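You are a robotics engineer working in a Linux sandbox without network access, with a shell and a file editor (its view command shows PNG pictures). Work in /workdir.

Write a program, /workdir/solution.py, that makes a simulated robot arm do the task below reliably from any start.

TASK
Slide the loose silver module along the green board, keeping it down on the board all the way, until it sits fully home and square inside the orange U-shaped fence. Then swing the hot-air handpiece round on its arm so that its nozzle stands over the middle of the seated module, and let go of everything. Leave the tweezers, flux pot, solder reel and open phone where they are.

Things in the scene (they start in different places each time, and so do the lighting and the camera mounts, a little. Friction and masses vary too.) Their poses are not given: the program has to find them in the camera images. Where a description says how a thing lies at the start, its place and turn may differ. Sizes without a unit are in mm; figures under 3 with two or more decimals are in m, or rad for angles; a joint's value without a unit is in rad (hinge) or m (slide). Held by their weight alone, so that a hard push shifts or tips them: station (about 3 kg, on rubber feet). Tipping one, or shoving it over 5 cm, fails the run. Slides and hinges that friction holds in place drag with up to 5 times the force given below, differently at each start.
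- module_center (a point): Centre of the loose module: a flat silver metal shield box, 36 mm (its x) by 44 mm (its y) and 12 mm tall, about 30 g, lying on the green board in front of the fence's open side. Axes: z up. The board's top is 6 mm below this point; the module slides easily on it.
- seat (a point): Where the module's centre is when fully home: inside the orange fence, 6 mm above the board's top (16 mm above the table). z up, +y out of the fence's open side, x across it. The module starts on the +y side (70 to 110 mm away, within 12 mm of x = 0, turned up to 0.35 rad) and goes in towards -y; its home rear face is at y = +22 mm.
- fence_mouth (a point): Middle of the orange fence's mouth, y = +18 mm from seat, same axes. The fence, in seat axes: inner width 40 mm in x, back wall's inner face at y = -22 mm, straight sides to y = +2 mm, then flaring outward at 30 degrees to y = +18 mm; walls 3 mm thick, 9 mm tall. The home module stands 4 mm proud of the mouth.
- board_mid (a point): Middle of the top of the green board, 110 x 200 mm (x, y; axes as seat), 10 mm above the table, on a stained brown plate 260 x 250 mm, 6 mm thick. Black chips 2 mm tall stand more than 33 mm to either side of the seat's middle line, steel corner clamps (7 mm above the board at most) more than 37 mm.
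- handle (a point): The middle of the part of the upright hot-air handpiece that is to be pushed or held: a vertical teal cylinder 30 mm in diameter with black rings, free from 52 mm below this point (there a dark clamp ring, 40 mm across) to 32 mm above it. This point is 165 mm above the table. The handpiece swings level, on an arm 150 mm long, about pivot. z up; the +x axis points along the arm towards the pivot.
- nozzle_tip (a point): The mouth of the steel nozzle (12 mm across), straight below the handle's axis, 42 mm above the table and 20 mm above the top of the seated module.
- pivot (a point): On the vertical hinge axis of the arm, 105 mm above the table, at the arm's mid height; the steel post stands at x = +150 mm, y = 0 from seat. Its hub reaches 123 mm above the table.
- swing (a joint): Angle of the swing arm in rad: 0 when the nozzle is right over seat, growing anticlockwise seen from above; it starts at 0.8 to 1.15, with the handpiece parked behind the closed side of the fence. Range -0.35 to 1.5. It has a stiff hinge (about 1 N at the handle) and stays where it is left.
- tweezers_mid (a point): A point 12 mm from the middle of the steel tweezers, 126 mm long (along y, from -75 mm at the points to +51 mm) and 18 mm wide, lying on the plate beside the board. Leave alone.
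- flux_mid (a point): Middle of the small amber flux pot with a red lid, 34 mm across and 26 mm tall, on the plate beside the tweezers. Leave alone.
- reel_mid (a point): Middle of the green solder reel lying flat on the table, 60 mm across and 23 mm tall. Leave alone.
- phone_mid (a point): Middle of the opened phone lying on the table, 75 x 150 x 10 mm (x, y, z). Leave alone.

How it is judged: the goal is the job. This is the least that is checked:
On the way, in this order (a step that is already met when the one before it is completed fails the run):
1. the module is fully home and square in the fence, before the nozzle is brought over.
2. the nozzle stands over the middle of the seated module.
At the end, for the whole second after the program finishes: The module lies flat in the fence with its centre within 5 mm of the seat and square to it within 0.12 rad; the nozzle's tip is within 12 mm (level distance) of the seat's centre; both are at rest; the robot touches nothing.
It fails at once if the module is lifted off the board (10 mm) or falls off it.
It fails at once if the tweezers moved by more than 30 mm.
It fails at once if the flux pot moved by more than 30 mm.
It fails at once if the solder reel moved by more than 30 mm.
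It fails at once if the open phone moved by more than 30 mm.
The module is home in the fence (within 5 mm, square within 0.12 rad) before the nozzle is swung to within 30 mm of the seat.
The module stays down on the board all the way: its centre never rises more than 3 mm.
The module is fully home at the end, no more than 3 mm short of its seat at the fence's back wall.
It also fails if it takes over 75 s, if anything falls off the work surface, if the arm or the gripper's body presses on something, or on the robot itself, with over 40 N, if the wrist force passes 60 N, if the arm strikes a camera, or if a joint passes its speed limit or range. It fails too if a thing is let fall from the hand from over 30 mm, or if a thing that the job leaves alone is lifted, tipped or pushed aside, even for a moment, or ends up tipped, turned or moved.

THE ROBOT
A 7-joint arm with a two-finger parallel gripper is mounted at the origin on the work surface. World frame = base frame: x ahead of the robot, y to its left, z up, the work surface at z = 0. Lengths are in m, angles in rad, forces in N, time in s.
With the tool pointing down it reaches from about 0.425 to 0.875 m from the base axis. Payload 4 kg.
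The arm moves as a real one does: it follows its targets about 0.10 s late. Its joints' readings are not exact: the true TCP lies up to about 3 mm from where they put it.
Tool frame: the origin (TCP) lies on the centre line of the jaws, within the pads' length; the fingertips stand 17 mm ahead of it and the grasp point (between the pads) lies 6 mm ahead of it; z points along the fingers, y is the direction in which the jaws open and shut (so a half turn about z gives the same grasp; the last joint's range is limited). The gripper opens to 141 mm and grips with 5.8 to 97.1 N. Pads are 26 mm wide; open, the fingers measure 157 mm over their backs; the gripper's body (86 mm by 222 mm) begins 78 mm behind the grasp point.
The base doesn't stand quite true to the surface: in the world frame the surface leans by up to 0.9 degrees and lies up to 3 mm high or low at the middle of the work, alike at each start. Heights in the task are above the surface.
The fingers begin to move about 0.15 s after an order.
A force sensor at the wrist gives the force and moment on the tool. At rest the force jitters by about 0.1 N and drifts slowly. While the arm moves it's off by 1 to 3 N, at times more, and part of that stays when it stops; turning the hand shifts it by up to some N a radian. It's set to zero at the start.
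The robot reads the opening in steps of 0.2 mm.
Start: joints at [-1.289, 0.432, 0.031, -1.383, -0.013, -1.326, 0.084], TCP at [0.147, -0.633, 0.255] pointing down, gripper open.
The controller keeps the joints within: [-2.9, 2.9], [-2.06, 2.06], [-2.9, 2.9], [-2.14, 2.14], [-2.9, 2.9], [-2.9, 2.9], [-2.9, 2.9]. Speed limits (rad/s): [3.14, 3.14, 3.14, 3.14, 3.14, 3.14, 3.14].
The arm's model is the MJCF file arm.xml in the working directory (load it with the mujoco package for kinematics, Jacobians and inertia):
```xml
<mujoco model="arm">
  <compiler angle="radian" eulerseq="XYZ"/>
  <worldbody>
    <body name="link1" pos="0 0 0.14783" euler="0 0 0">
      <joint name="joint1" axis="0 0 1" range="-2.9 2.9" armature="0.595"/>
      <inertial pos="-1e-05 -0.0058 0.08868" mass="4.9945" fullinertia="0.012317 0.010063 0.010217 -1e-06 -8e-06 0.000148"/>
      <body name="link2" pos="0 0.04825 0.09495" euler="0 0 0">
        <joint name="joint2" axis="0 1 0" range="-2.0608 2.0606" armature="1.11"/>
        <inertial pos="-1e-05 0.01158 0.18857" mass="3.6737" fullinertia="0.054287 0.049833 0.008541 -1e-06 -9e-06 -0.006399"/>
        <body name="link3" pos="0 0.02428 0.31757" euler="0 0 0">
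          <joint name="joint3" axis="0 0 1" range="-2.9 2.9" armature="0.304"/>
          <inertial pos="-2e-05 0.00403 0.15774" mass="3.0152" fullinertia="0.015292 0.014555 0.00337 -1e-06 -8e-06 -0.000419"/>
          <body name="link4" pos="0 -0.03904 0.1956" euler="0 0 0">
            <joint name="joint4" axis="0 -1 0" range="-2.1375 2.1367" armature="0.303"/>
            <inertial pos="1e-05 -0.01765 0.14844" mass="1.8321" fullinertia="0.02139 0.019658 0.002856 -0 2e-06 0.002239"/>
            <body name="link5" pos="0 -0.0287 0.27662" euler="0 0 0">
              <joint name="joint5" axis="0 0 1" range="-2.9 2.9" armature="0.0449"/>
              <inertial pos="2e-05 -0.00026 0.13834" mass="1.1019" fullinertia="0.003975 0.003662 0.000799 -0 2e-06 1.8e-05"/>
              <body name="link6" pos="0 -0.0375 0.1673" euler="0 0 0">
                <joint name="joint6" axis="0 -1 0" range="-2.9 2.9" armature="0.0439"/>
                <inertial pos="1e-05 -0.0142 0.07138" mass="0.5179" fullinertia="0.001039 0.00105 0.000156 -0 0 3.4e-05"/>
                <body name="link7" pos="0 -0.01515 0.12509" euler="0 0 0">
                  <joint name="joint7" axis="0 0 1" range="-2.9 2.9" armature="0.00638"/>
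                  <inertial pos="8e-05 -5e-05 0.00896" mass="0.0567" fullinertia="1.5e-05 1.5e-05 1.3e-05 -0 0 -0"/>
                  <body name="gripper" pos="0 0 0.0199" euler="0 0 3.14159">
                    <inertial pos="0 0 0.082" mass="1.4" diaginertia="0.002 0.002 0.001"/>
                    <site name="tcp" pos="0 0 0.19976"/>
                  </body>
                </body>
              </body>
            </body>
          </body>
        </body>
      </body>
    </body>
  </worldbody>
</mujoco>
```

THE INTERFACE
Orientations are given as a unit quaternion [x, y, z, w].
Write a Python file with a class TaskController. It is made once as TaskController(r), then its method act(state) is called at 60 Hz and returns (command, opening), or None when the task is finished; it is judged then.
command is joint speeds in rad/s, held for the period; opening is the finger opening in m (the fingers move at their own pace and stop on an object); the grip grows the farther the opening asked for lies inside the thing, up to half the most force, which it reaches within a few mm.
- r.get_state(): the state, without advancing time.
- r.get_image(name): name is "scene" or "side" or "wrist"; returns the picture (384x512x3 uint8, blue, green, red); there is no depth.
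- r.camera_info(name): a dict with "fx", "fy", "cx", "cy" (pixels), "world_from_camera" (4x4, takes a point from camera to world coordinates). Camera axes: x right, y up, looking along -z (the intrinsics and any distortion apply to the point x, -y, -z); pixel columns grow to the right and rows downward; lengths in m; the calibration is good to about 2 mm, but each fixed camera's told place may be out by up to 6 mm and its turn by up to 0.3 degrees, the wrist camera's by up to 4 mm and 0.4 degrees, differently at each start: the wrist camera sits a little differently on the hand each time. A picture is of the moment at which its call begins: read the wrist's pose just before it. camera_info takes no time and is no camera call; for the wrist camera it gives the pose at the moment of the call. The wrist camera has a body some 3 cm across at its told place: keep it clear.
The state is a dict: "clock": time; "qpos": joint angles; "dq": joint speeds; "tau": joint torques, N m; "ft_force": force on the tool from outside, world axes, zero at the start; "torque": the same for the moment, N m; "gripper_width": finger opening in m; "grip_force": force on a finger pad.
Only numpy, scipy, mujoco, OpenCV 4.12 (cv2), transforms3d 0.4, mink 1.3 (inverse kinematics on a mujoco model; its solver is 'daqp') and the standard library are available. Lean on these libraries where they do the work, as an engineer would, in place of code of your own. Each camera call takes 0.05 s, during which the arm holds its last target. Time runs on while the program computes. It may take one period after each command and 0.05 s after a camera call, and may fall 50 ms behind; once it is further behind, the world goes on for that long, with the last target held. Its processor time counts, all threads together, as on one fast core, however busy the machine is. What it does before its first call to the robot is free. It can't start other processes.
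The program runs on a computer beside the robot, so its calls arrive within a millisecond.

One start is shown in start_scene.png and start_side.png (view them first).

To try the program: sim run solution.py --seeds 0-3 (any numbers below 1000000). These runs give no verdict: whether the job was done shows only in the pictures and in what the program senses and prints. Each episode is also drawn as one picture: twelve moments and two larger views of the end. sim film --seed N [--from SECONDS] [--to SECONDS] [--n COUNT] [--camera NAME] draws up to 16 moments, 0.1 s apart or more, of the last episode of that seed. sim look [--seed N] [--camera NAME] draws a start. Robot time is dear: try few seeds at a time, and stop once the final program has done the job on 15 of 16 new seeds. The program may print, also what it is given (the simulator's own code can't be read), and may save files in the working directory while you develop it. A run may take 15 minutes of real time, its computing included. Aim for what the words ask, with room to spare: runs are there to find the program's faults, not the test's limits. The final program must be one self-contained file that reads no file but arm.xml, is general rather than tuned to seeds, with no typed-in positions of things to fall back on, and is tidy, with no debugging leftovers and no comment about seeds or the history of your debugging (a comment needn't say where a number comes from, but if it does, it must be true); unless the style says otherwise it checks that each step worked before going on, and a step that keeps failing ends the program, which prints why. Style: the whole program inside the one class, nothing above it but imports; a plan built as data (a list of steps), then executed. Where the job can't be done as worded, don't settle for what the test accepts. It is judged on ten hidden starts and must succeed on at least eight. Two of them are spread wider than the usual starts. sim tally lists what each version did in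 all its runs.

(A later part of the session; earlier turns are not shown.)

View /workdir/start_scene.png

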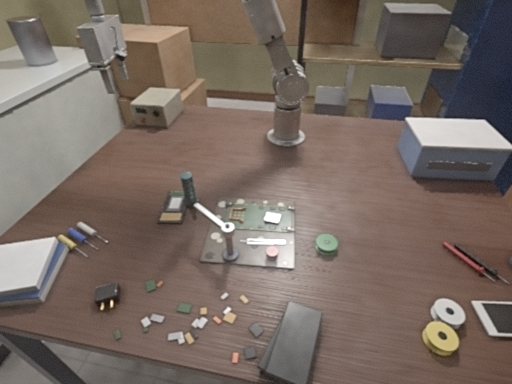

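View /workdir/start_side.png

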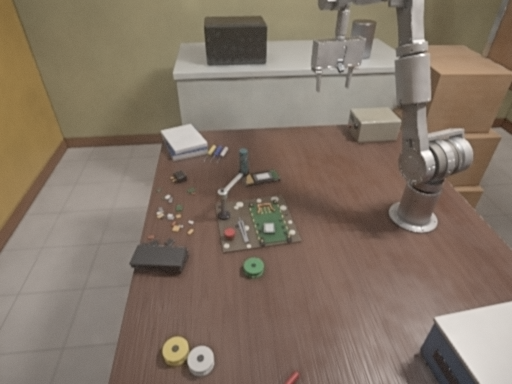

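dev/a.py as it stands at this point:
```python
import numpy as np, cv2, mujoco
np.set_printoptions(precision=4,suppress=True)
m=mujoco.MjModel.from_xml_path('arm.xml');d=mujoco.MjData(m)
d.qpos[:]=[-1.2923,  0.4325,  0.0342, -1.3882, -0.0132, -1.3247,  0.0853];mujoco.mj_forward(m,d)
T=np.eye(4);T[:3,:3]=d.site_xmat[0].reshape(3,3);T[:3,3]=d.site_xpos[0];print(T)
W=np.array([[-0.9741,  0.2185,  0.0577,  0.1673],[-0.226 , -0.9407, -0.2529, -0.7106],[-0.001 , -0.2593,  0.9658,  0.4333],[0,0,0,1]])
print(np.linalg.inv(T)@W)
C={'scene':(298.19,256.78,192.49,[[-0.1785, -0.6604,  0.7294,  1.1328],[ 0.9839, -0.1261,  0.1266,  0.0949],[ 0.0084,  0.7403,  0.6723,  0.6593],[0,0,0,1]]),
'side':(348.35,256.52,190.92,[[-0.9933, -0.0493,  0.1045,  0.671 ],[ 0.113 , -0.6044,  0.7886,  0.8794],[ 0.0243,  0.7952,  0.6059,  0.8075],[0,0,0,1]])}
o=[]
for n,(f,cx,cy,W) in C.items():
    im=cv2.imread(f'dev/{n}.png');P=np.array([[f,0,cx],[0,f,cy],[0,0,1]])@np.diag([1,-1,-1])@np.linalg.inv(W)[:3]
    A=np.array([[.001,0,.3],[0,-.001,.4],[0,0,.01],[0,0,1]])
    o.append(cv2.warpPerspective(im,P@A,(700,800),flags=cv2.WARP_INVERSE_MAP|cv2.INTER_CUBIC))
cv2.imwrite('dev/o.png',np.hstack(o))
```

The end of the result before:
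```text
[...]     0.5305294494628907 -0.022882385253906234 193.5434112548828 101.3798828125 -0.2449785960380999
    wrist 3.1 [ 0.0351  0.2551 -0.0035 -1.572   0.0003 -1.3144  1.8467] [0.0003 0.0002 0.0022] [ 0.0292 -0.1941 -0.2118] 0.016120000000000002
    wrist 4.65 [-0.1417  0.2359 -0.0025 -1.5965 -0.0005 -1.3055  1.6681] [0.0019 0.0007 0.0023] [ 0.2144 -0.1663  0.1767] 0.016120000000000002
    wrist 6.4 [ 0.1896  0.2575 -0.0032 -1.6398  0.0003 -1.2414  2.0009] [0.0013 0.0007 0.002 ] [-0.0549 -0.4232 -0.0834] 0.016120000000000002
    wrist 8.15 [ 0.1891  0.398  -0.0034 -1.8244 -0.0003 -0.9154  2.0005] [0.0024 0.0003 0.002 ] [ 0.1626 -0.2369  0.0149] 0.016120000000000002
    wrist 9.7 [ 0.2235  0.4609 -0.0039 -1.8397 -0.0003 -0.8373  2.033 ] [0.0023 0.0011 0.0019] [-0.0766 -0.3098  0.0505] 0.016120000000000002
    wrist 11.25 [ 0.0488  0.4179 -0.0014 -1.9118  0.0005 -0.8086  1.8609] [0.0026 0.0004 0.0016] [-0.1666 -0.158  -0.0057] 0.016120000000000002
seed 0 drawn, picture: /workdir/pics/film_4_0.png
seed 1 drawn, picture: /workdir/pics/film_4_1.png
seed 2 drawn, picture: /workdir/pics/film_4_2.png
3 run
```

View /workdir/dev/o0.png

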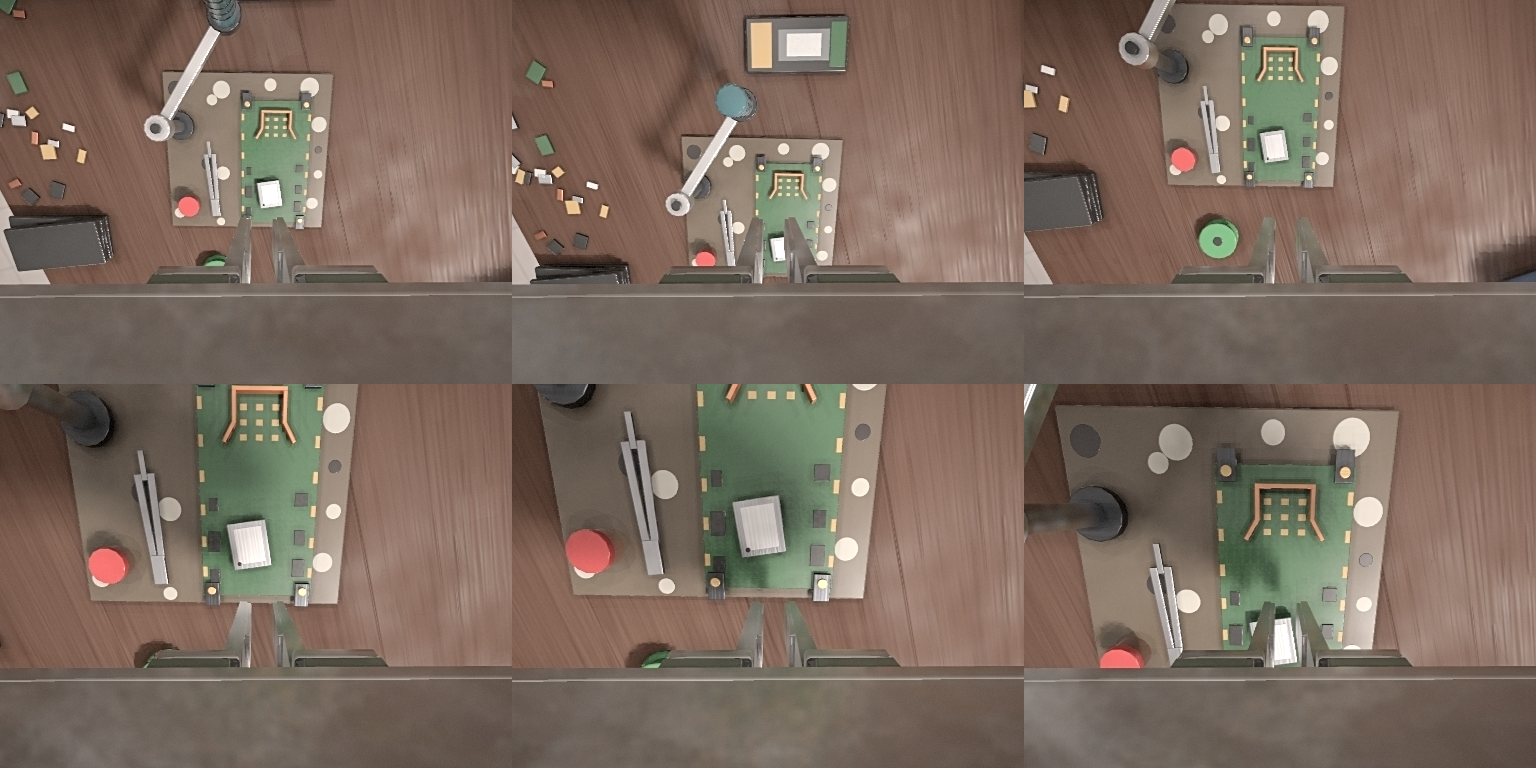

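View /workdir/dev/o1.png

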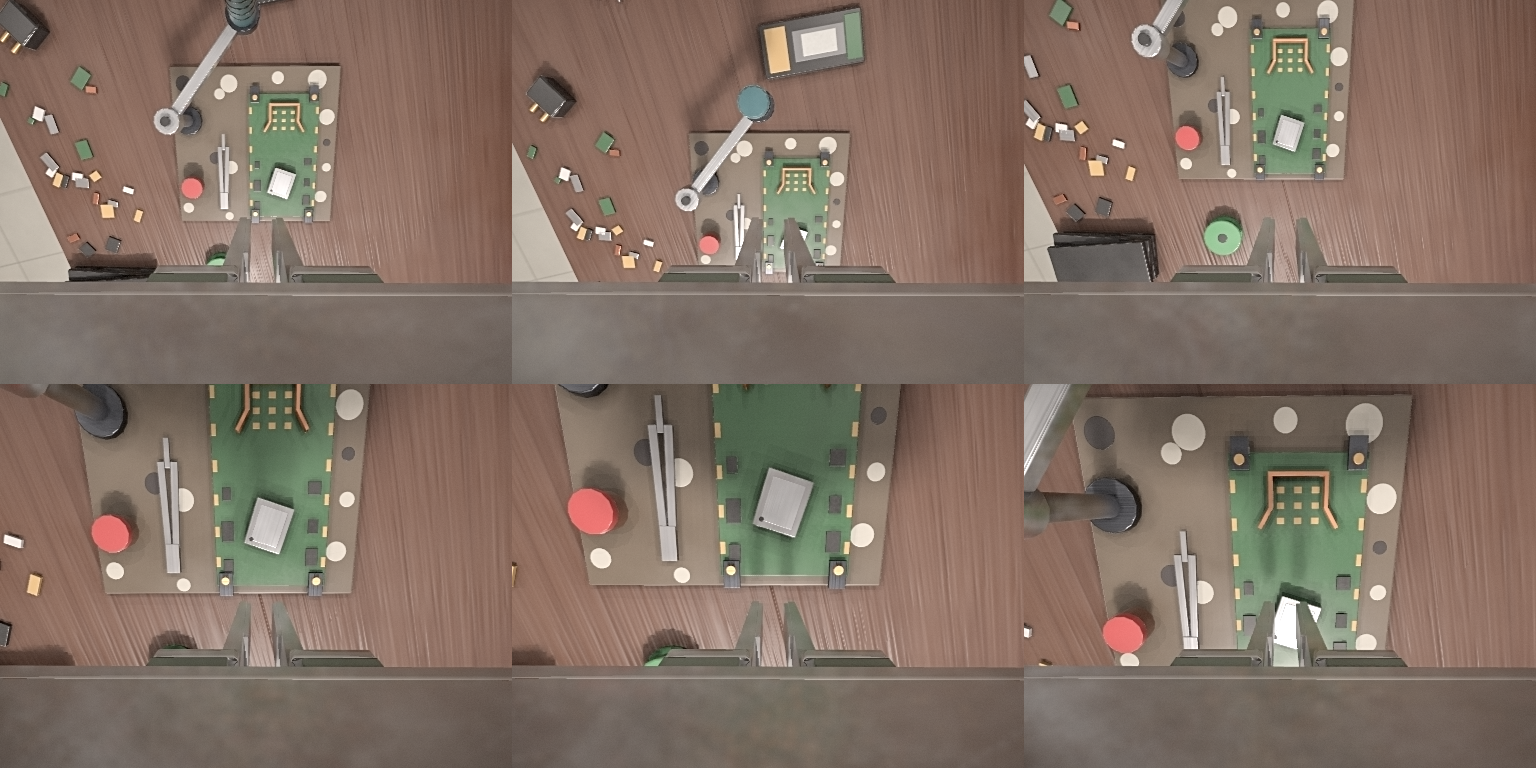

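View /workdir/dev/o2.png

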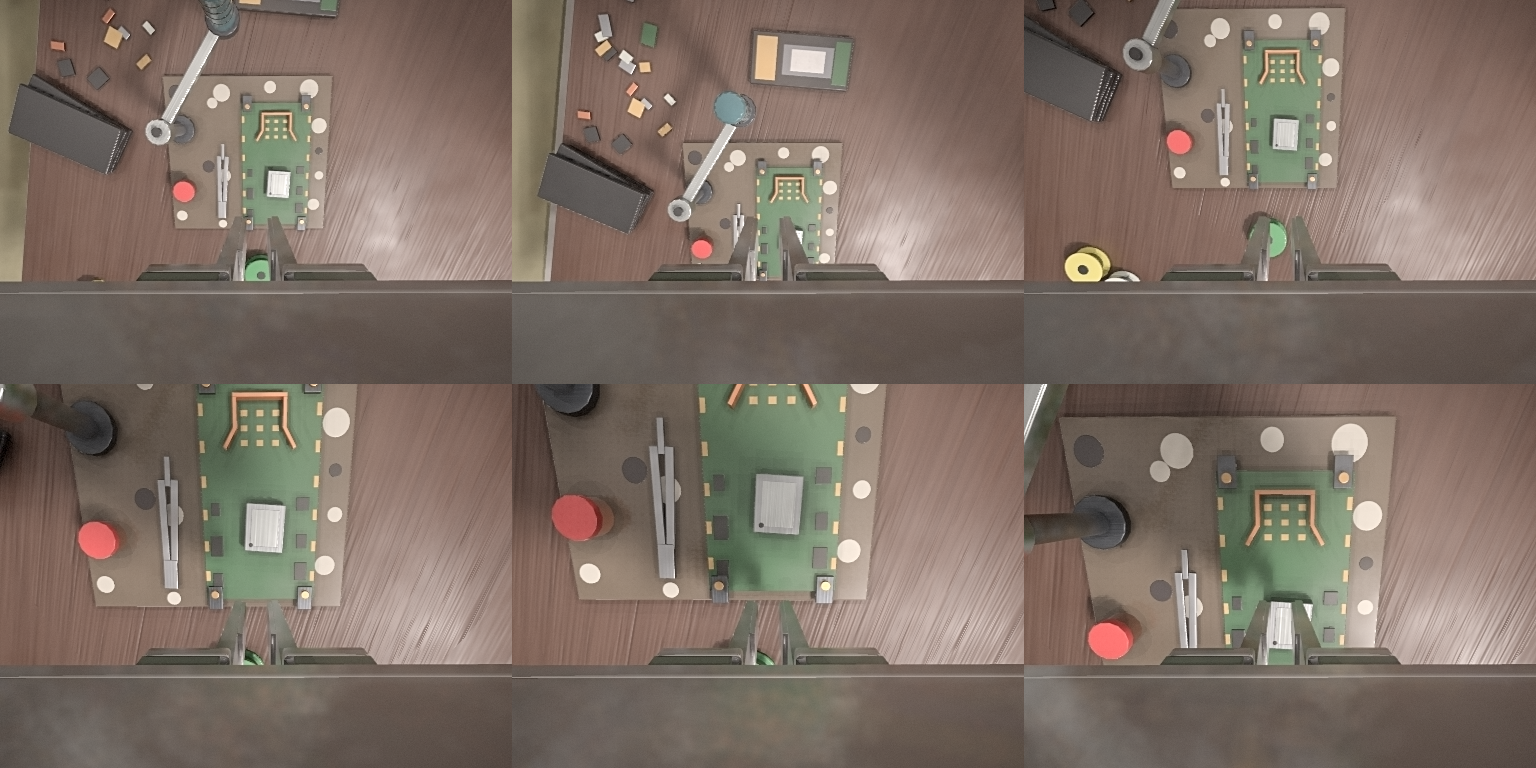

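```bash
cd /workdir; cat > dev/c.py <<'E'
import pickle,glob,cv2,numpy as np
np.set_printoptions(precision=4,suppress=True)
rows=[]
for k,f in enumerate(sorted(glob.glob('dev/log_*.pkl'))):
    L=pickle.load(open(f,'rb'))[2:]
    for l in L[::2]: print((np.linalg.inv(l[3])@l[1]['world_from_camera'])[:3].ravel(),l[1]['fx'])
    z=lambda im,x,y:cv2.resize(im[y:y+130,x:x+130],None,fx=3,fy=3,interpolation=cv2.INTER_CUBIC)
    rows.append(np.hstack([z(L[1][2],135,85),z(L[4][2],200,70),z(L[5][2],200,60),z(L[4][2],200,170)]))
cv2.imwrite('dev/o.png',np.vstack(rows))
E
python dev/c.py
```

View /workdir/dev/o.png

```text
[ 0.0004  0.9667  0.2559  0.0809  1.     -0.0003 -0.0003 -0.0022 -0.0002
  0.2559 -0.9667 -0.1804] 280.286186483728
[ 0.0004  0.9667  0.2559  0.0809  1.     -0.0003 -0.0003 -0.0022 -0.0002
  0.2559 -0.9667 -0.1804] 280.286186483728
[ 0.0004  0.9667  0.2559  0.0809  1.     -0.0003 -0.0003 -0.0022 -0.0002
  0.2559 -0.9667 -0.1804] 280.286186483728
[ 0.0004  0.9667  0.2559  0.0809  1.     -0.0003 -0.0003 -0.0022 -0.0002
  0.2559 -0.9667 -0.1804] 280.286186483728
[ 0.0004  0.9667  0.2559  0.0809  1.     -0.0004 -0.0003 -0.0022 -0.0002
  0.2559 -0.9667 -0.1804] 280.286186483728
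[ 0.0004  0.9667  0.2559  0.0809  1.     -0.0003 -0.0003 -0.0022 -0.0002
  0.2559 -0.9667 -0.1804] 280.286186483728
[ 0.0004  0.9667  0.2559  0.0809  1.     -0.0003 -0.0003 -0.0022 -0.0002
  0.2559 -0.9667 -0.1804] 280.286186483728
[ 0.0004  0.9667  0.2559  0.0809  1.     -0.0003 -0.0003 -0.0022 -0.0002
  0.2559 -0.9667 -0.1804] 280.286186483728
[ 0.0004  0.9667  0.2559  0.0809  1.     -0.0003 -0.0003 -0.0022 -0.0003
  0.2559 -0.9667 -0.1803] 280.286186483728
```

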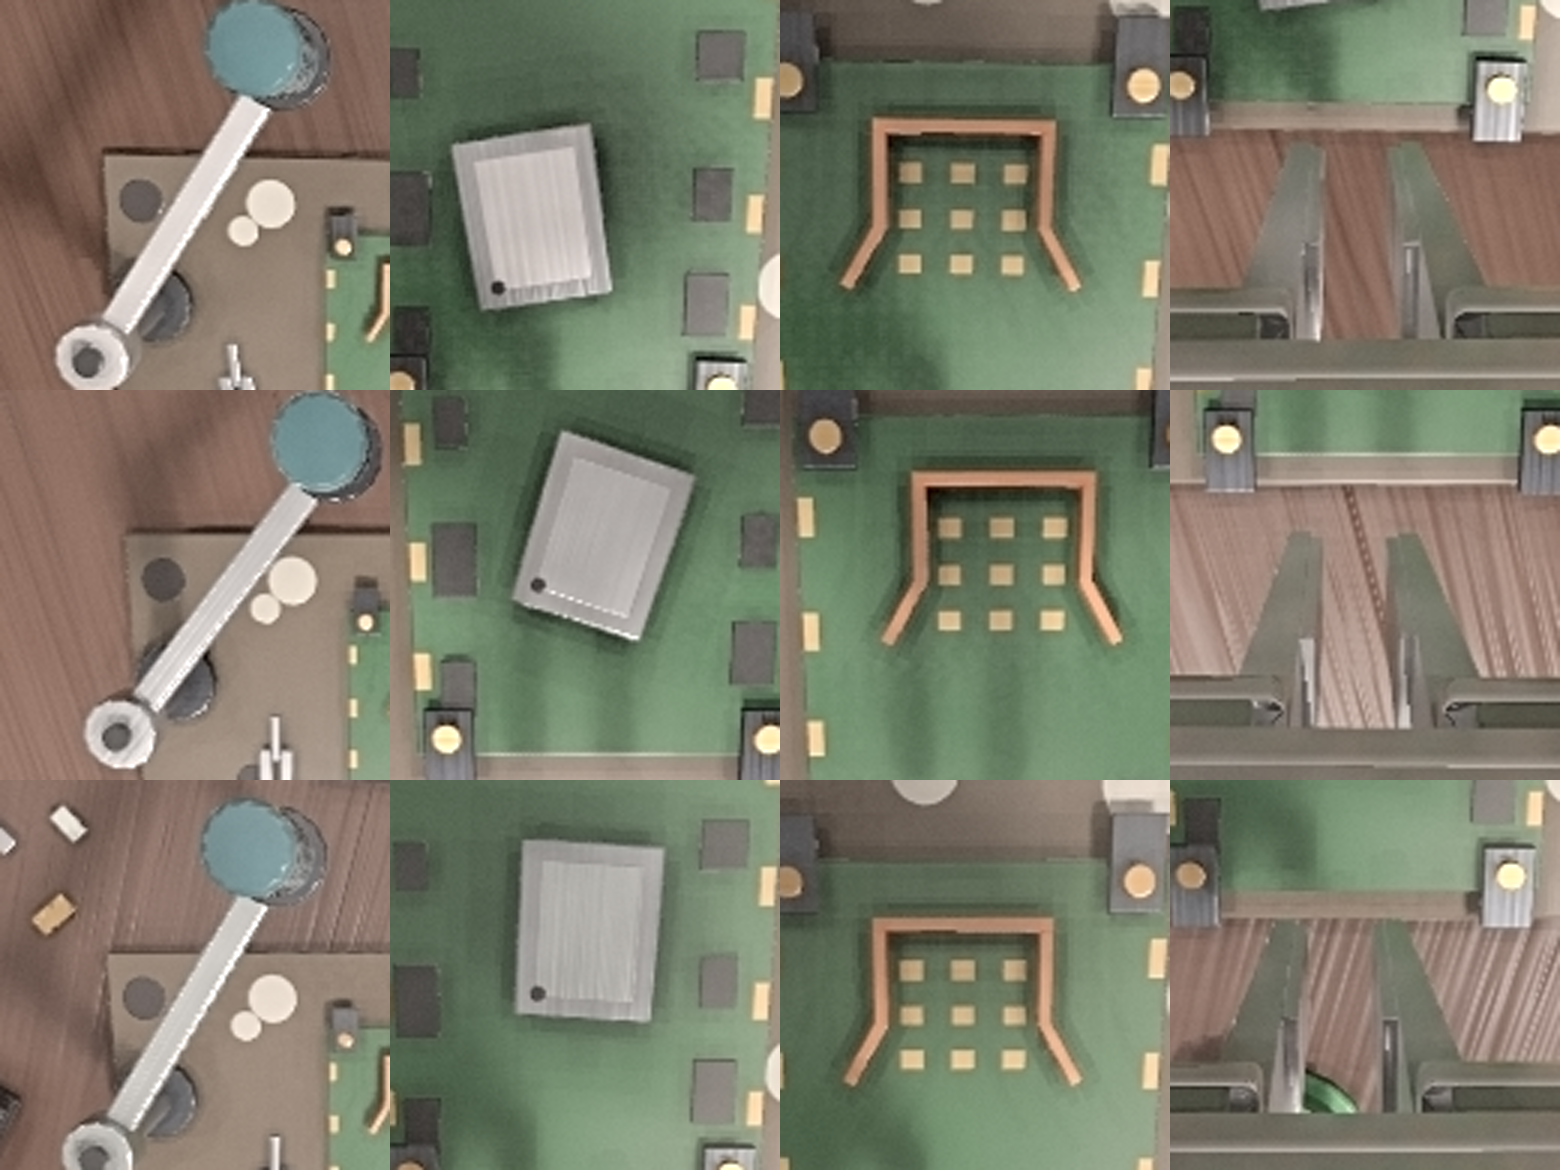

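```bash
cd /workdir; cat > solution.py <<'E'
from collections import deque

import cv2
import mink
import mujoco
import numpy as np
from scipy.ndimage import map_coordinates
from scipy.optimize import minimize


class TaskController:
    """Pushes the module into its fence, then swings the hot-air nozzle over it.

    The hand always points down, so a hand pose is (x, y, z, yaw), yaw being the
    direction of the tool's x axis (the camera's side). A flat pose is (x, y, yaw).
    Steps are generators of joint speeds; one that fails raises RuntimeError.
    """

    DT = 1 / 60

    # The station, in seat axes; heights are above the board's top.
    BOARD_LEVEL = 0.010
    BOARD_SIZE = (0.110, 0.200)
    BOARD_MID_Y = 0.055
    MODULE_HALF = (0.018, 0.022)
    MODULE_TOP = 0.012
    FENCE_TOP = 0.009
    FENCE_HALF_LINE = ((0.0, -0.0235), (0.0215, -0.0235), (0.0215, 0.0016), (0.0305, 0.0173))
    CLAMP_X = 0.037
    ARM_LENGTH = 0.150
    HUB_TOP = 0.113
    HANDLE_MID = 0.155
    HANDLE_TOP = 0.187
    HANDLE_RADIUS = 0.015

    # The hand.
    TIP = 0.017
    PAD_HALF_WIDTH = 0.013
    FINGER_THICKNESS = 0.005
    PUSH_OPENING = 0.016
    CAGE_OPENING = 0.033
    CLEAR_OPENING = 0.075
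    LAG_TICKS = 6

    # Heights of the TCP above the board's top, and of the fingertips when pushing.
    TRAVEL_HEIGHT = 0.250
    VIEW_HEIGHT = 0.110
    TIP_LOW = 0.005
    TIP_OVER_CLAMPS = 0.0085

    # Pushing and swinging.
    STANDOFF = 0.006
    STROKE = 0.030
    HANDOVER_Y = 0.010
    TOUCH_FORCE = 3.5
    JAM_FORCE = 7.0
    SWING_FORCE = 16.0
    HOME_TOLERANCE = (0.003, 0.0015, 0.06)
    NOZZLE_TOLERANCE = 0.003

    # Blue, green and red weights that make each thing stand out.
    ORANGE = (-0.5, -1.0, 1.7)
    SILVER = (1.0, 0.0, 0.0)
    TEAL = (1.0, 0.0, -1.0)

    def __init__(self, r):
        self.r = r
        self.model = mujoco.MjModel.from_xml_path("arm.xml")
        self.ik = mink.Configuration(self.model)
        self.measured = mink.Configuration(self.model)
        self.tcp_task = mink.FrameTask("tcp", "site", 1.0, 0.2, lm_damping=1e-3)
        elbow_task = mink.PostureTask(self.model, cost=np.array([0, 0, 0.02, 0, 0, 0, 0]))
        elbow_task.set_target(np.zeros(7))
        self.tasks = [self.tcp_task, elbow_task]
        self.limits = [mink.ConfigurationLimit(self.model, min_distance_from_limits=0.03)]

        self.state = r.get_state()
        self.q_sent = np.array(self.state["qpos"])
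        self.q_trim = np.zeros(7)
        self.q_wanted = deque([self.q_sent.copy()], maxlen=self.LAG_TICKS + 1)
        self.ik.update(self.q_sent)
        tool = self.tool_frame()
        self.goal = np.append(tool[:3, 3], np.arctan2(tool[1, 0], tool[0, 0]))
        self.opening = self.PUSH_OPENING
        self.forces = deque(maxlen=4)

        self.camera_shift = np.zeros(3)
        self.board_z = self.BOARD_LEVEL
        self.overview = self.seat = self.module = self.pivot = self.swing = None

        plan = [
            # name, step, tries
            ("find the board", self.find_board, 3),
            ("survey the station", self.survey, 2),
            ("feel the board's height", self.feel_height, 2),
            ("steer the module into the fence", self.steer_module, 2),
            ("press the module home", self.press_home, 3),
            ("find the handpiece", self.find_handpiece, 2),
            ("swing the nozzle over the module", self.swing_nozzle, 3),
        ]
        self.program = self.execute(plan)

    def act(self, state):
        self.state = state
        self.forces.append(np.array(state["ft_force"]))
        command = next(self.program, None)
        return None if command is None else (command, self.opening)

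    def execute(self, plan):
        for name, step, tries in plan:
            for attempt in range(1, tries + 1):
                try:
                    yield from step()
                    break
                except RuntimeError as fault:
                    print(f"Try {attempt} of {tries} to {name} failed: {fault}.")
            else:
                print(f"Stopping: could not {name}.")
                yield from self.rise()
                return
        print("Done: the module is home and the nozzle stands over it.")

    # ---------------------------------------------------------------- steps

    def find_board(self):
        """Rough seat pose from the green board, as the fixed cameras see it."""
        yield from self.settle()
        self.overview = [self.shoot("scene"), self.shoot("side")]
        cell, corner = 0.002, np.array([0.25, -0.60])
        grid = corner + cell * np.stack(np.meshgrid(np.arange(350), np.arange(600)), axis=-1)
        green = np.zeros(grid.shape[:2], np.uint8)
        for image, projection in self.overview:
            pixels = self.project(projection, grid, self.board_z).astype(np.float32)
            hsv = cv2.cvtColor(cv2.remap(image, pixels, None, cv2.INTER_LINEAR), cv2.COLOR_BGR2HSV)
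            green |= cv2.inRange(hsv, (40, 45, 30), (82, 255, 255))
        green = cv2.morphologyEx(green, cv2.MORPH_OPEN, np.ones((3, 3), np.uint8))
        green = cv2.morphologyEx(green, cv2.MORPH_CLOSE, np.ones((5, 5), np.uint8))
        contours, _ = cv2.findContours(green, cv2.RETR_EXTERNAL, cv2.CHAIN_APPROX_SIMPLE)
        boxes = [cv2.minAreaRect(contour) for contour in contours]
        misfits = [np.abs(np.sort(box[1]) * cell - self.BOARD_SIZE).max() for box in boxes]
        if min(misfits, default=np.inf) > 0.04:
            raise RuntimeError("no green patch of the board's size is in view")
        middle, (width, length), degrees = boxes[np.argmin(misfits)]
        yaw = np.radians(degrees if width < length else degrees - 90)

        # The fence is at whichever end of the board is more orange.
        lane = np.mgrid[-0.025:0.025:0.003, -0.025:0.020:0.003].reshape(2, -1).T
        ends = [self.compose((*(corner + cell * np.array(middle)), self.wrap(yaw + turn)),
                             (0, -self.BOARD_MID_Y, 0)) for turn in (0, np.pi)]
        self.seat = max(ends, key=lambda end: self.overview_colour(
            (-1.0, 0.0, 1.0), self.place(end, lane), self.board_z))

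    def survey(self):
        """Measure the fence and the module, and the error in the wrist camera's place.

        That error turns with the hand, so two views half a turn apart reveal it.
        """
        self.camera_shift = np.zeros(3)
        yield from self.rise()
        seats = []
        for turn in (np.pi / 2, -np.pi / 2):
            yield from self.move(self.camera_over_seat(turn))
            shot = self.shoot("wrist")
            seats.append(self.fit_fence(shot, (0.030, 0.030, 0.15)))
        error = (seats[1] - seats[0])[:2] / 2
        if np.linalg.norm(error) > 0.012:
            raise RuntimeError("the two views of the fence disagree")
        self.seat = seats[1]
        self.module = self.fit_module(shot, (0, 0.090, 0), (0.028, 0.046, 0.6))
        self.seat[:2] -= error
        self.camera_shift = self.tool_frame()[:3, :3].T @ np.append(-error, 0)

    def feel_height(self):
        """Touch the module's top, which gives the board's height as the arm reads it."""
        x, y, yaw = self.module
        yield from self.move(self.hand_pose((0, y + 0.035, -np.pi / 2), self.VIEW_HEIGHT))
        self.look_at_module()
        over = (*self.module[:2], yaw - np.pi / 2)
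        top = self.MODULE_TOP + self.TIP
        yield from self.move(self.hand_pose(over, top + 0.012))
        touched = yield from self.creep(self.hand_pose(over, top - 0.010))
        if touched:
            self.board_z = self.tool_frame()[2, 3] - top
        yield from self.move(self.hand_pose(over, top + 0.012))
        if not touched:
            raise RuntimeError("the fingertips did not meet the module's top")

    def steer_module(self):
        """Push with both fingertips in short strokes, looking again after each."""
        above = self.MODULE_TOP + self.TIP + 0.012
        yield from self.move(self.goal_at_height(above))
        yield from self.move(self.hand_pose(self.behind(self.module, self.STANDOFF), above))
        self.look_at_module()
        for _ in range(7):
            if self.module[1] < self.HANDOVER_Y + 0.005:
                return
            yield from self.push_stroke(self.plan_stroke(self.module))
            self.look_at_module()
        raise RuntimeError(f"the module is stuck {self.module[1] * 1000:.0f} mm from its seat")

    def press_home(self):
        """Creep on until the back wall stops the module, then back off and look."""
        height = self.TIP_LOW + self.TIP
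        x, y, _ = self.module
        yield from self.move(self.hand_pose(self.behind((x, y, 0), self.STANDOFF), height))
        stopped = yield from self.creep(self.hand_pose(self.behind((0, 0, 0), -0.008), height))
        yield from self.back_off(0.012)
        self.look_at_module()
        if not stopped:
            raise RuntimeError("the back wall was not felt")
        if np.any(np.abs(self.module) > self.HOME_TOLERANCE):
            raise RuntimeError(f"the module is off its seat by {np.round(self.module, 4)}")

    def find_handpiece(self):
        """Rough swing angle from the fixed cameras, then a close look from above."""
        self.pivot = self.compose(self.seat, (self.ARM_LENGTH, 0, 0))[:2]
        disc = 0.008 * self.circle(8)
        heights = self.board_z + self.HANDLE_MID + np.linspace(-0.045, 0.025, 8)
        self.swing = max(np.arange(-0.35, 1.5, 0.02), key=lambda swing: sum(
            self.overview_colour(self.TEAL, self.handle_pose(swing, 0)[:2] + disc, z)
            for z in heights))
        yield from self.rise()
        self.opening = self.CLEAR_OPENING
        yield from self.move(self.handle_pose(self.swing, self.TRAVEL_HEIGHT))
        self.look_at_handpiece()

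    def swing_nozzle(self):
        """Lead the handle along its arc between loosely closed jaws, let go and look.

        The jaws do not grip, so an error in the arc's radius cannot drag the station.
        """
        height = self.HANDLE_MID + 0.012
        yield from self.move(self.handle_pose(self.swing, self.TRAVEL_HEIGHT))
        blocked = yield from self.move(self.handle_pose(self.swing, height), limit=self.JAM_FORCE)
        if not blocked:
            yield from self.set_jaws(self.CAGE_OPENING)
            slack = (self.CAGE_OPENING / 2 - self.HANDLE_RADIUS) / self.ARM_LENGTH
            arc = np.linspace(self.swing, -np.sign(self.swing) * slack, 40)
            blocked = yield from self.move(*[self.handle_pose(swing, height) for swing in arc],
                                           speed=0.07, limit=self.SWING_FORCE)
            yield from self.set_jaws(self.CLEAR_OPENING)
        self.swing = self.goal[3] - self.seat[2]
        yield from self.rise()
        self.look_at_handpiece()
        miss = abs(self.swing) * self.ARM_LENGTH
        if miss > self.NOZZLE_TOLERANCE:
            cause = "the hand was blocked and " if blocked else ""
            raise RuntimeError(f"{cause}the nozzle is {miss * 1000:.0f} mm from the seat")

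    # -------------------------------------------------------------- pushing

    def plan_stroke(self, module):
        """Module poses, 1 mm apart, that lead it to the fence's middle line.

        A pushed box turns about a point a little ahead of its centre, and stays flat
        against both fingers while that point travels roughly the way the box faces.
        """
        step, lead = 0.001, 0.010
        x, y, yaw = self.compose(module, (0, -lead, 0))
        path = [np.array(module)]
        while len(path) * step <= self.STROKE and path[-1][1] > self.HANDOVER_Y:
            aim = np.clip(-x / 0.010, -0.45, 0.45)
            yaw += np.clip(0.5 * aim - yaw, -0.025, 0.025)
            course = yaw + np.clip(aim - yaw, -0.22, 0.22)
            x, y = x + step * np.sin(course), y - step * np.cos(course)
            path.append(self.compose((x, y, yaw), (0, lead, 0)))
        return path

    def push_stroke(self, path):
        """Get behind the module, push it along the path and back off."""
        poses = [self.behind(path[0], self.STANDOFF)] + [self.behind(pose, 0) for pose in path]
        footprint = self.corners(self.PAD_HALF_WIDTH, self.PUSH_OPENING / 2 + self.FINGER_THICKNESS)
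        near_clamps = np.abs(self.place(poses, footprint)[..., 0]).max() > self.CLAMP_X - 0.003
        height = self.TIP + (self.TIP_OVER_CLAMPS if near_clamps else self.TIP_LOW)
        start, *stroke = [self.hand_pose(pose, height) for pose in poses]
        if (yield from self.move(start, speed=0.04, limit=self.JAM_FORCE)):
            raise RuntimeError("the fingers met something on their way behind the module")
        yield from self.move(*stroke, speed=0.03, limit=self.JAM_FORCE)
        yield from self.back_off(self.STANDOFF)

    def behind(self, module, gap):
        """Flat pose of the hand, in seat axes, with the fingers gap behind the module."""
        return self.compose(module, (0, self.MODULE_HALF[1] + self.PAD_HALF_WIDTH + gap, -np.pi / 2))

    # --------------------------------------------------------------- vision

    def look_at_module(self):
        shot = self.shoot("wrist")
        fence_box = self.place(self.seat, self.corners(0.035, 0.030))
        if self.project(shot[1], fence_box, self.board_z + self.FENCE_TOP)[:, 1].min() > 0:
            self.seat = self.fit_fence(shot, (0.006, 0.006, 0.05))
        near = self.module - (0, self.STROKE / 2, 0)
        self.module = self.fit_module(shot, near, (0.020, self.STROKE, 0.6))

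    def look_at_handpiece(self):
        shot = self.shoot("wrist")
        ring = self.circle(36)
        self.pivot = self.fit("hub", shot, self.SILVER, self.HUB_TOP,
                              np.vstack([0.008 * ring, 0.0135 * ring]),
                              np.vstack([0.004 * ring, 0.0185 * ring]),
                              (*self.pivot, 0), (0.012, 0.012, 0))[:2]
        handle = self.fit("handle", shot, self.TEAL, self.HANDLE_TOP,
                          (self.HANDLE_RADIUS - 0.0012) * ring, (self.HANDLE_RADIUS + 0.0012) * ring,
                          (*self.handle_pose(self.swing, 0)[:2], 0), (0.040, 0.040, 0))[:2]
        dx, dy = self.pivot - handle
        if abs(np.hypot(dx, dy) - self.ARM_LENGTH) > 0.012:
            raise RuntimeError("the handle and the hub are not an arm's length apart")
        self.swing = self.wrap(np.arctan2(dy, dx) - self.seat[2])

    def fit_fence(self, shot, span):
        """The seat's flat pose in the world, searched for around its last estimate."""
        half = np.array(self.FENCE_HALF_LINE)
        points, normals = self.outline(np.vstack([half[:0:-1] * (-1, 1), half[1:]]))
        bright = np.vstack([points + 0.0005 * normals, points - 0.0005 * normals])
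        dark = np.vstack([points + 0.0028 * normals, points - 0.0028 * normals])
        return self.fit("fence", shot, self.ORANGE, self.FENCE_TOP, bright, dark, self.seat, span)

    def fit_module(self, shot, near, span):
        """The module's flat pose in seat axes."""
        points, normals = self.outline(self.corners(*self.MODULE_HALF)[[0, 1, 2, 3, 0]])
        pose = self.fit("module", shot, self.SILVER, self.MODULE_TOP,
                        points - 0.0012 * normals, points + 0.0012 * normals,
                        self.compose(self.seat, (near[0], near[1], 0)), span)
        return np.append(self.place((0, 0, -self.seat[2]), [pose[:2] - self.seat[:2]])[0],
                         pose[2] - self.seat[2])

    def fit(self, name, shot, colour, height, bright, dark, guess, span):
        """Flat pose within span of guess at which each bright point outshines its dark one."""
        image, projection = shot
        channel = image.astype(np.float32) @ np.float32(colour)

        def contrast(poses, picture, stride=1):
            high, low = (self.sample(picture, projection, self.place(poses, points[::stride]),
                                     self.board_z + height) for points in (bright, dark))
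            return (high - low) / (np.abs(high - low) + 30)

        cell = np.array([0.002, 0.002, 0.075])
        axes = [np.arange(-n, n + 1) for n in np.ceil(np.array(span) / cell)]
        offsets = cell * np.stack(np.meshgrid(*axes), axis=-1).reshape(-1, 3)
        poses = self.compose(guess, offsets)
        scores = contrast(poses, cv2.GaussianBlur(channel, (0, 0), 1.0), stride=2).mean(axis=1)
        rough = poses[np.argmax(scores)]

        sharp = cv2.GaussianBlur(channel, (0, 0), 0.7)
        best = minimize(lambda u: -contrast(rough + u * cell, sharp).mean(), np.zeros(3),
                        method="Nelder-Mead",
                        options={"initial_simplex": 0.5 * np.eye(4, 3), "xatol": 0.01, "fatol": 1e-3})
        if -best.fun < 0.2:
            raise RuntimeError(f"the {name} is not where it was looked for")
        return rough + best.x * cell

    def overview_colour(self, colour, points, z):
        return sum(self.sample(image @ np.float32(colour), projection, points, z).mean()
                   for image, projection in self.overview)

    def shoot(self, camera):
        """A picture and the 3x4 matrix that projects world points into it."""
        info = self.r.camera_info(camera)
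        pose = np.array(info["world_from_camera"], dtype=float)
        if camera == "wrist":
            pose[:3, 3] += self.tool_frame()[:3, :3] @ self.camera_shift
        lens = np.array([[info["fx"], 0, -info["cx"]], [0, -info["fy"], -info["cy"]], [0, 0, -1]])
        return self.r.get_image(camera), lens @ np.linalg.inv(pose)[:3]

    def sample(self, picture, projection, points, z):
        pixels = self.project(projection, points, z)
        return map_coordinates(picture, [pixels[..., 1], pixels[..., 0]], order=1, mode="nearest")

    @staticmethod
    def project(projection, points, z):
        rays = points @ projection[:, :2].T + projection[:, 2] * z + projection[:, 3]
        return rays[..., :2] / rays[..., 2:]

    # ------------------------------------------------------------- geometry

    def hand_pose(self, flat, height):
        """World pose of the hand, from a flat pose in seat axes and a height above the board."""
        x, y, yaw = self.compose(self.seat, flat)
        return np.array([x, y, self.board_z + height, yaw])

    def handle_pose(self, swing, height):
        """World pose of the hand on the handle's axis, with its jaws opening along the arc."""
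        x, y, yaw = self.compose((*self.pivot, self.seat[2] + swing), (-self.ARM_LENGTH, 0, 0))
        return np.array([x, y, self.board_z + height, yaw])

    def camera_over_seat(self, yaw):
        """World pose of the hand, turned by yaw in seat axes, with its camera above the seat."""
        camera = np.linalg.solve(self.tool_frame(), self.r.camera_info("wrist")["world_from_camera"])
        return self.hand_pose(self.compose((0, 0, yaw), (-camera[0, 3], 0, 0)), self.TRAVEL_HEIGHT)

    def goal_at_height(self, height):
        return np.array([*self.goal[:2], self.board_z + height, self.goal[3]])

    @staticmethod
    def place(poses, points):
        """The points, given in a flat pose's axes, in its parent's axes (for one pose or many)."""
        x, y, yaw = np.moveaxis(np.asarray(poses, dtype=float)[..., None], -2, 0)
        u, v = np.asarray(points).T
        cos, sin = np.cos(yaw), np.sin(yaw)
        return np.stack([x + cos * u - sin * v, y + sin * u + cos * v], axis=-1)

    @staticmethod
    def compose(pose, local):
        """Flat poses given in pose's axes, in its parent's axes."""
        cos, sin = np.cos(pose[2]), np.sin(pose[2])
        return np.asarray(local) @ np.array([[cos, sin, 0], [-sin, cos, 0], [0, 0, 1]]) + pose

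    @staticmethod
    def outline(vertices):
        """Points along a polyline, away from its corners, and their right-hand normals."""
        points, normals = [], []
        for start, end in zip(vertices[:-1], vertices[1:]):
            length = np.linalg.norm(end - start)
            along = (end - start) / length
            for distance in np.linspace(0.002, length - 0.002, round(length / 0.002)):
                points.append(start + distance * along)
                normals.append((along[1], -along[0]))
        return np.array(points), np.array(normals)

    @staticmethod
    def corners(half_x, half_y):
        return np.array([(-1, -1), (1, -1), (1, 1), (-1, 1)]) * (half_x, half_y)

    @staticmethod
    def circle(count):
        angles = np.linspace(0, 2 * np.pi, count, endpoint=False)
        return np.column_stack([np.cos(angles), np.sin(angles)])

    @staticmethod
    def wrap(angle):
        return (angle + np.pi) % (2 * np.pi) - np.pi

    # --------------------------------------------------------------- motion

    def move(self, *waypoints, speed=0.30, limit=np.inf):
        """Ease through the waypoints. True if the force changed by over limit, which stops it."""
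        path = np.vstack([self.goal, *waypoints])
        legs = np.abs(np.diff(path, axis=0))
        times = np.maximum(np.linalg.norm(legs[:, :3], axis=1) / speed, legs[:, 3] / 1.3) + 1e-9
        knots = np.append(0, np.cumsum(times)) / times.sum()
        ticks = round((times.sum() + 0.3) / self.DT)
        rest = self.force()
        for tick in range(1, ticks + 1):
            share = (1 - np.cos(np.pi * tick / ticks)) / 2
            yield self.servo([np.interp(share, knots, column) for column in path.T])
            if np.linalg.norm(self.force() - rest) > limit:
                self.goal[:3] = self.tool_frame()[:3, 3]
                return True
        yield from self.settle()
        return False

    def creep(self, end, speed=0.007):
        """Go slowly towards end. True if something resisted, which stops it."""
        way = end[:3] - self.goal[:3]
        distance = np.linalg.norm(way)
        rest = self.force()
        for pose in np.linspace(self.goal, end, round(distance / speed / self.DT)):
            yield self.servo(pose)
            if (rest - self.force()) @ way / distance > self.TOUCH_FORCE:
                self.goal[:3] = self.tool_frame()[:3, 3]
                return True
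        return False

    def back_off(self, distance):
        x, y, z, yaw = self.goal
        yield from self.move((x - distance * np.cos(yaw), y - distance * np.sin(yaw), z, yaw), speed=0.05)

    def rise(self):
        yield from self.move(self.goal_at_height(self.TRAVEL_HEIGHT))

    def set_jaws(self, opening):
        self.opening = opening
        for tick in range(120):
            yield self.servo(self.goal)
            if abs(self.state["gripper_width"] - opening) < 0.001:
                return
        raise RuntimeError("the jaws did not reach their opening")

    def settle(self):
        for tick in range(45):
            yield self.servo(self.goal)
            arrived = np.linalg.norm(self.tool_frame()[:3, 3] - self.goal[:3]) < 0.0007
            if tick > 10 and arrived and np.abs(self.state["dq"]).max() < 0.02:
                return

    def servo(self, pose):
        """Joint speeds that take the arm's target to the hand pose in one period."""
        self.goal = np.array(pose, dtype=float)
        down = mink.SO3.from_z_radians(self.goal[3]) @ mink.SO3.from_x_radians(np.pi)
        self.tcp_task.set_target(mink.SE3.from_rotation_and_translation(down, self.goal[:3]))
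        for _ in range(2):
            velocity = mink.solve_ik(self.ik, self.tasks, self.DT, "daqp", 1e-6, limits=self.limits)
            self.ik.integrate_inplace(velocity, self.DT)
        self.q_wanted.append(self.ik.q)

        # While the arm is slow, trim away the steady error between its target and its readings.
        if np.abs(self.q_wanted[-1] - self.q_wanted[0]).max() < 0.015:
            self.q_trim += 3.0 * self.DT * (self.q_wanted[0] - self.state["qpos"])
            self.q_trim = np.clip(self.q_trim, -0.02, 0.02)
        speeds = np.clip((self.ik.q + self.q_trim - self.q_sent) / self.DT, -2.6, 2.6)
        self.q_sent += speeds * self.DT
        return speeds

    def tool_frame(self):
        self.measured.update(np.array(self.state["qpos"]))
        return self.measured.get_transform_frame_to_world("tcp", "site").as_matrix()

    def force(self):
        return np.mean(self.forces, axis=0)
E
cat > dev/off.py <<'E'
import sys,pickle,glob,time,numpy as np
sys.path.insert(0,'.');import solution
np.set_printoptions(precision=4,suppress=True)
_m=solution.minimize
def mm(*a,**k):
    b=_m(*a,**k);print('   [%.2f]'%-b.fun,end='');return b
solution.minimize=mm
for f in sorted(glob.glob('dev/log_*.pkl')):
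    L=pickle.load(open(f,'rb'))
    class R:
        i=0
        def get_state(s):return L[0][4]
        def g(s,n):return L[{'scene':0,'side':1}.get(n,s.i)]
        def camera_info(s,n):return s.g(n)[1]
        def get_image(s,n):return s.g(n)[2]
    r=R();c=solution.TaskController(r);c.settle=lambda:iter(())
    t=time.time();list(c.find_board());print(f,c.seat,time.time()-t)
    for r.i in range(2,8):
        sh=c.shoot('wrist');t=time.time()
        try:
            c.seat=c.fit_fence(sh,(.03,.03,.15));print(r.i,c.seat,end='')
            print(c.fit_module(sh,(0,.09,0),(.028,.046,.6)),time.time()-t)
        except RuntimeError as e:print(e)
    c.move=lambda *a,**k:iter(());c.look_at_handpiece=lambda:print('rough',c.swing,c.pivot);r.i=3
    t=time.time();list(c.find_handpiece());print(time.time()-t);del c.look_at_handpiece;c.look_at_handpiece();print(c.swing,c.pivot)
for m in [(.012,.07,.35),(.012,.07,-.35),(.012,.07,0)]:
    p=m
    while p[1]>.011: p=c.plan_stroke(p)[-1];print(p,end='')
    print()
E
python dev/off.py
```

```text
dev/log_0.484.pkl [ 0.464   0.0494 -0.2861] 0.03364920616149902
   [0.52]2 [ 0.4685  0.0403 -0.282 ]   [0.74][0.0073 0.106  0.1629] 0.23636770248413086
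   [0.47]3 [ 0.4672  0.0405 -0.2857]   [0.45][0.007  0.1063 0.1313] 0.2180323600769043
   [0.59]4 [ 0.4694  0.0406 -0.2804]   [0.74][0.0077 0.106  0.1652] 0.2128467559814453
   [0.71]5 [ 0.4688  0.0413 -0.2792]   [0.76][0.0077 0.1057 0.1627] 0.20783209800720215
   [0.24]6 [ 0.4669  0.0415 -0.3443]   [0.75][0.0027 0.1064 0.2267] 0.21091961860656738
   [0.71]7 [ 0.4676  0.0411 -0.2792]   [0.51][0.0074 0.1063 0.177 ] 0.2102060317993164
rough 0.9700000000000012 [ 0.6118 -0.0002]
0.450406551361084
   [0.73]   [0.47]0.9894503543110309 [ 0.61  -0.002]
dev/log_0.531.pkl [ 0.5111 -0.0817 -0.245 ] 0.02213120460510254
   [0.52]2 [ 0.5025 -0.0965 -0.2418]   [0.73][ 0.0023  0.0983 -0.3151] 0.20484638214111328
   [0.46]3 [ 0.5016 -0.0968 -0.2395]   [0.25][ 0.0023  0.0986 -0.3407] 0.22271227836608887
   [0.58]4 [ 0.5034 -0.0957 -0.2341]   [0.72][ 0.0029  0.0979 -0.3142] 0.24416065216064453
   [0.46]5 [ 0.504  -0.0953 -0.2405]   [0.75][ 0.0025  0.0978 -0.3098] 0.22361183166503906
   [0.15]the fence is not where it was looked for
   [0.72]7 [ 0.5035 -0.0959 -0.2414]   [0.55][ 0.0015  0.0979 -0.2646] 0.23187994956970215
rough 0.9100000000000011 [ 0.6492 -0.1318]
0.4770073890686035
   [0.74]   [0.46]0.899921341516217 [ 0.6453 -0.1339]
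dev/log_0.548.pkl [0.5626 0.0512 0.2737] 0.023272991180419922
   [0.49]2 [0.567  0.0414 0.2759]   [0.71][-0.0046  0.0863 -0.059 ] 0.22829532623291016
   [0.44]3 [0.5661 0.0404 0.2793]   [0.27][ 0.0276  0.1393 -0.0013] 0.21715068817138672
   [0.55]4 [0.5679 0.0425 0.2831]   [0.70][-0.0041  0.0858 -0.0672] 0.23528456687927246
   [0.69]5 [0.5678 0.0427 0.2808]   [0.74][-0.0044  0.0857 -0.0622] 0.23959565162658691
   [0.43]6 [0.568  0.0423 0.2786]   [0.69][-0.0044  0.0862 -0.0619] 0.26616787910461426
   [0.69]7 [0.567  0.0417 0.2793]   [0.51][-0.0036  0.0857 -0.0965] 0.23126769065856934
rough 0.9700000000000012 [0.7112 0.0831]
0.5028345584869385
   [0.67]   [0.42]0.9954802725128822 [0.7095 0.079 ]
[ 0.0108  0.0417 -0.225 ][ 0.0008  0.0134 -0.0294][ 0.0005  0.0094 -0.0193]
[ 0.0008  0.0421 -0.0292][ 0.      0.0121 -0.0012][ 0.      0.0091 -0.0009]
[ 0.0023  0.042  -0.0831][ 0.0001  0.0121 -0.0035][ 0.0001  0.0091 -0.0026]
```

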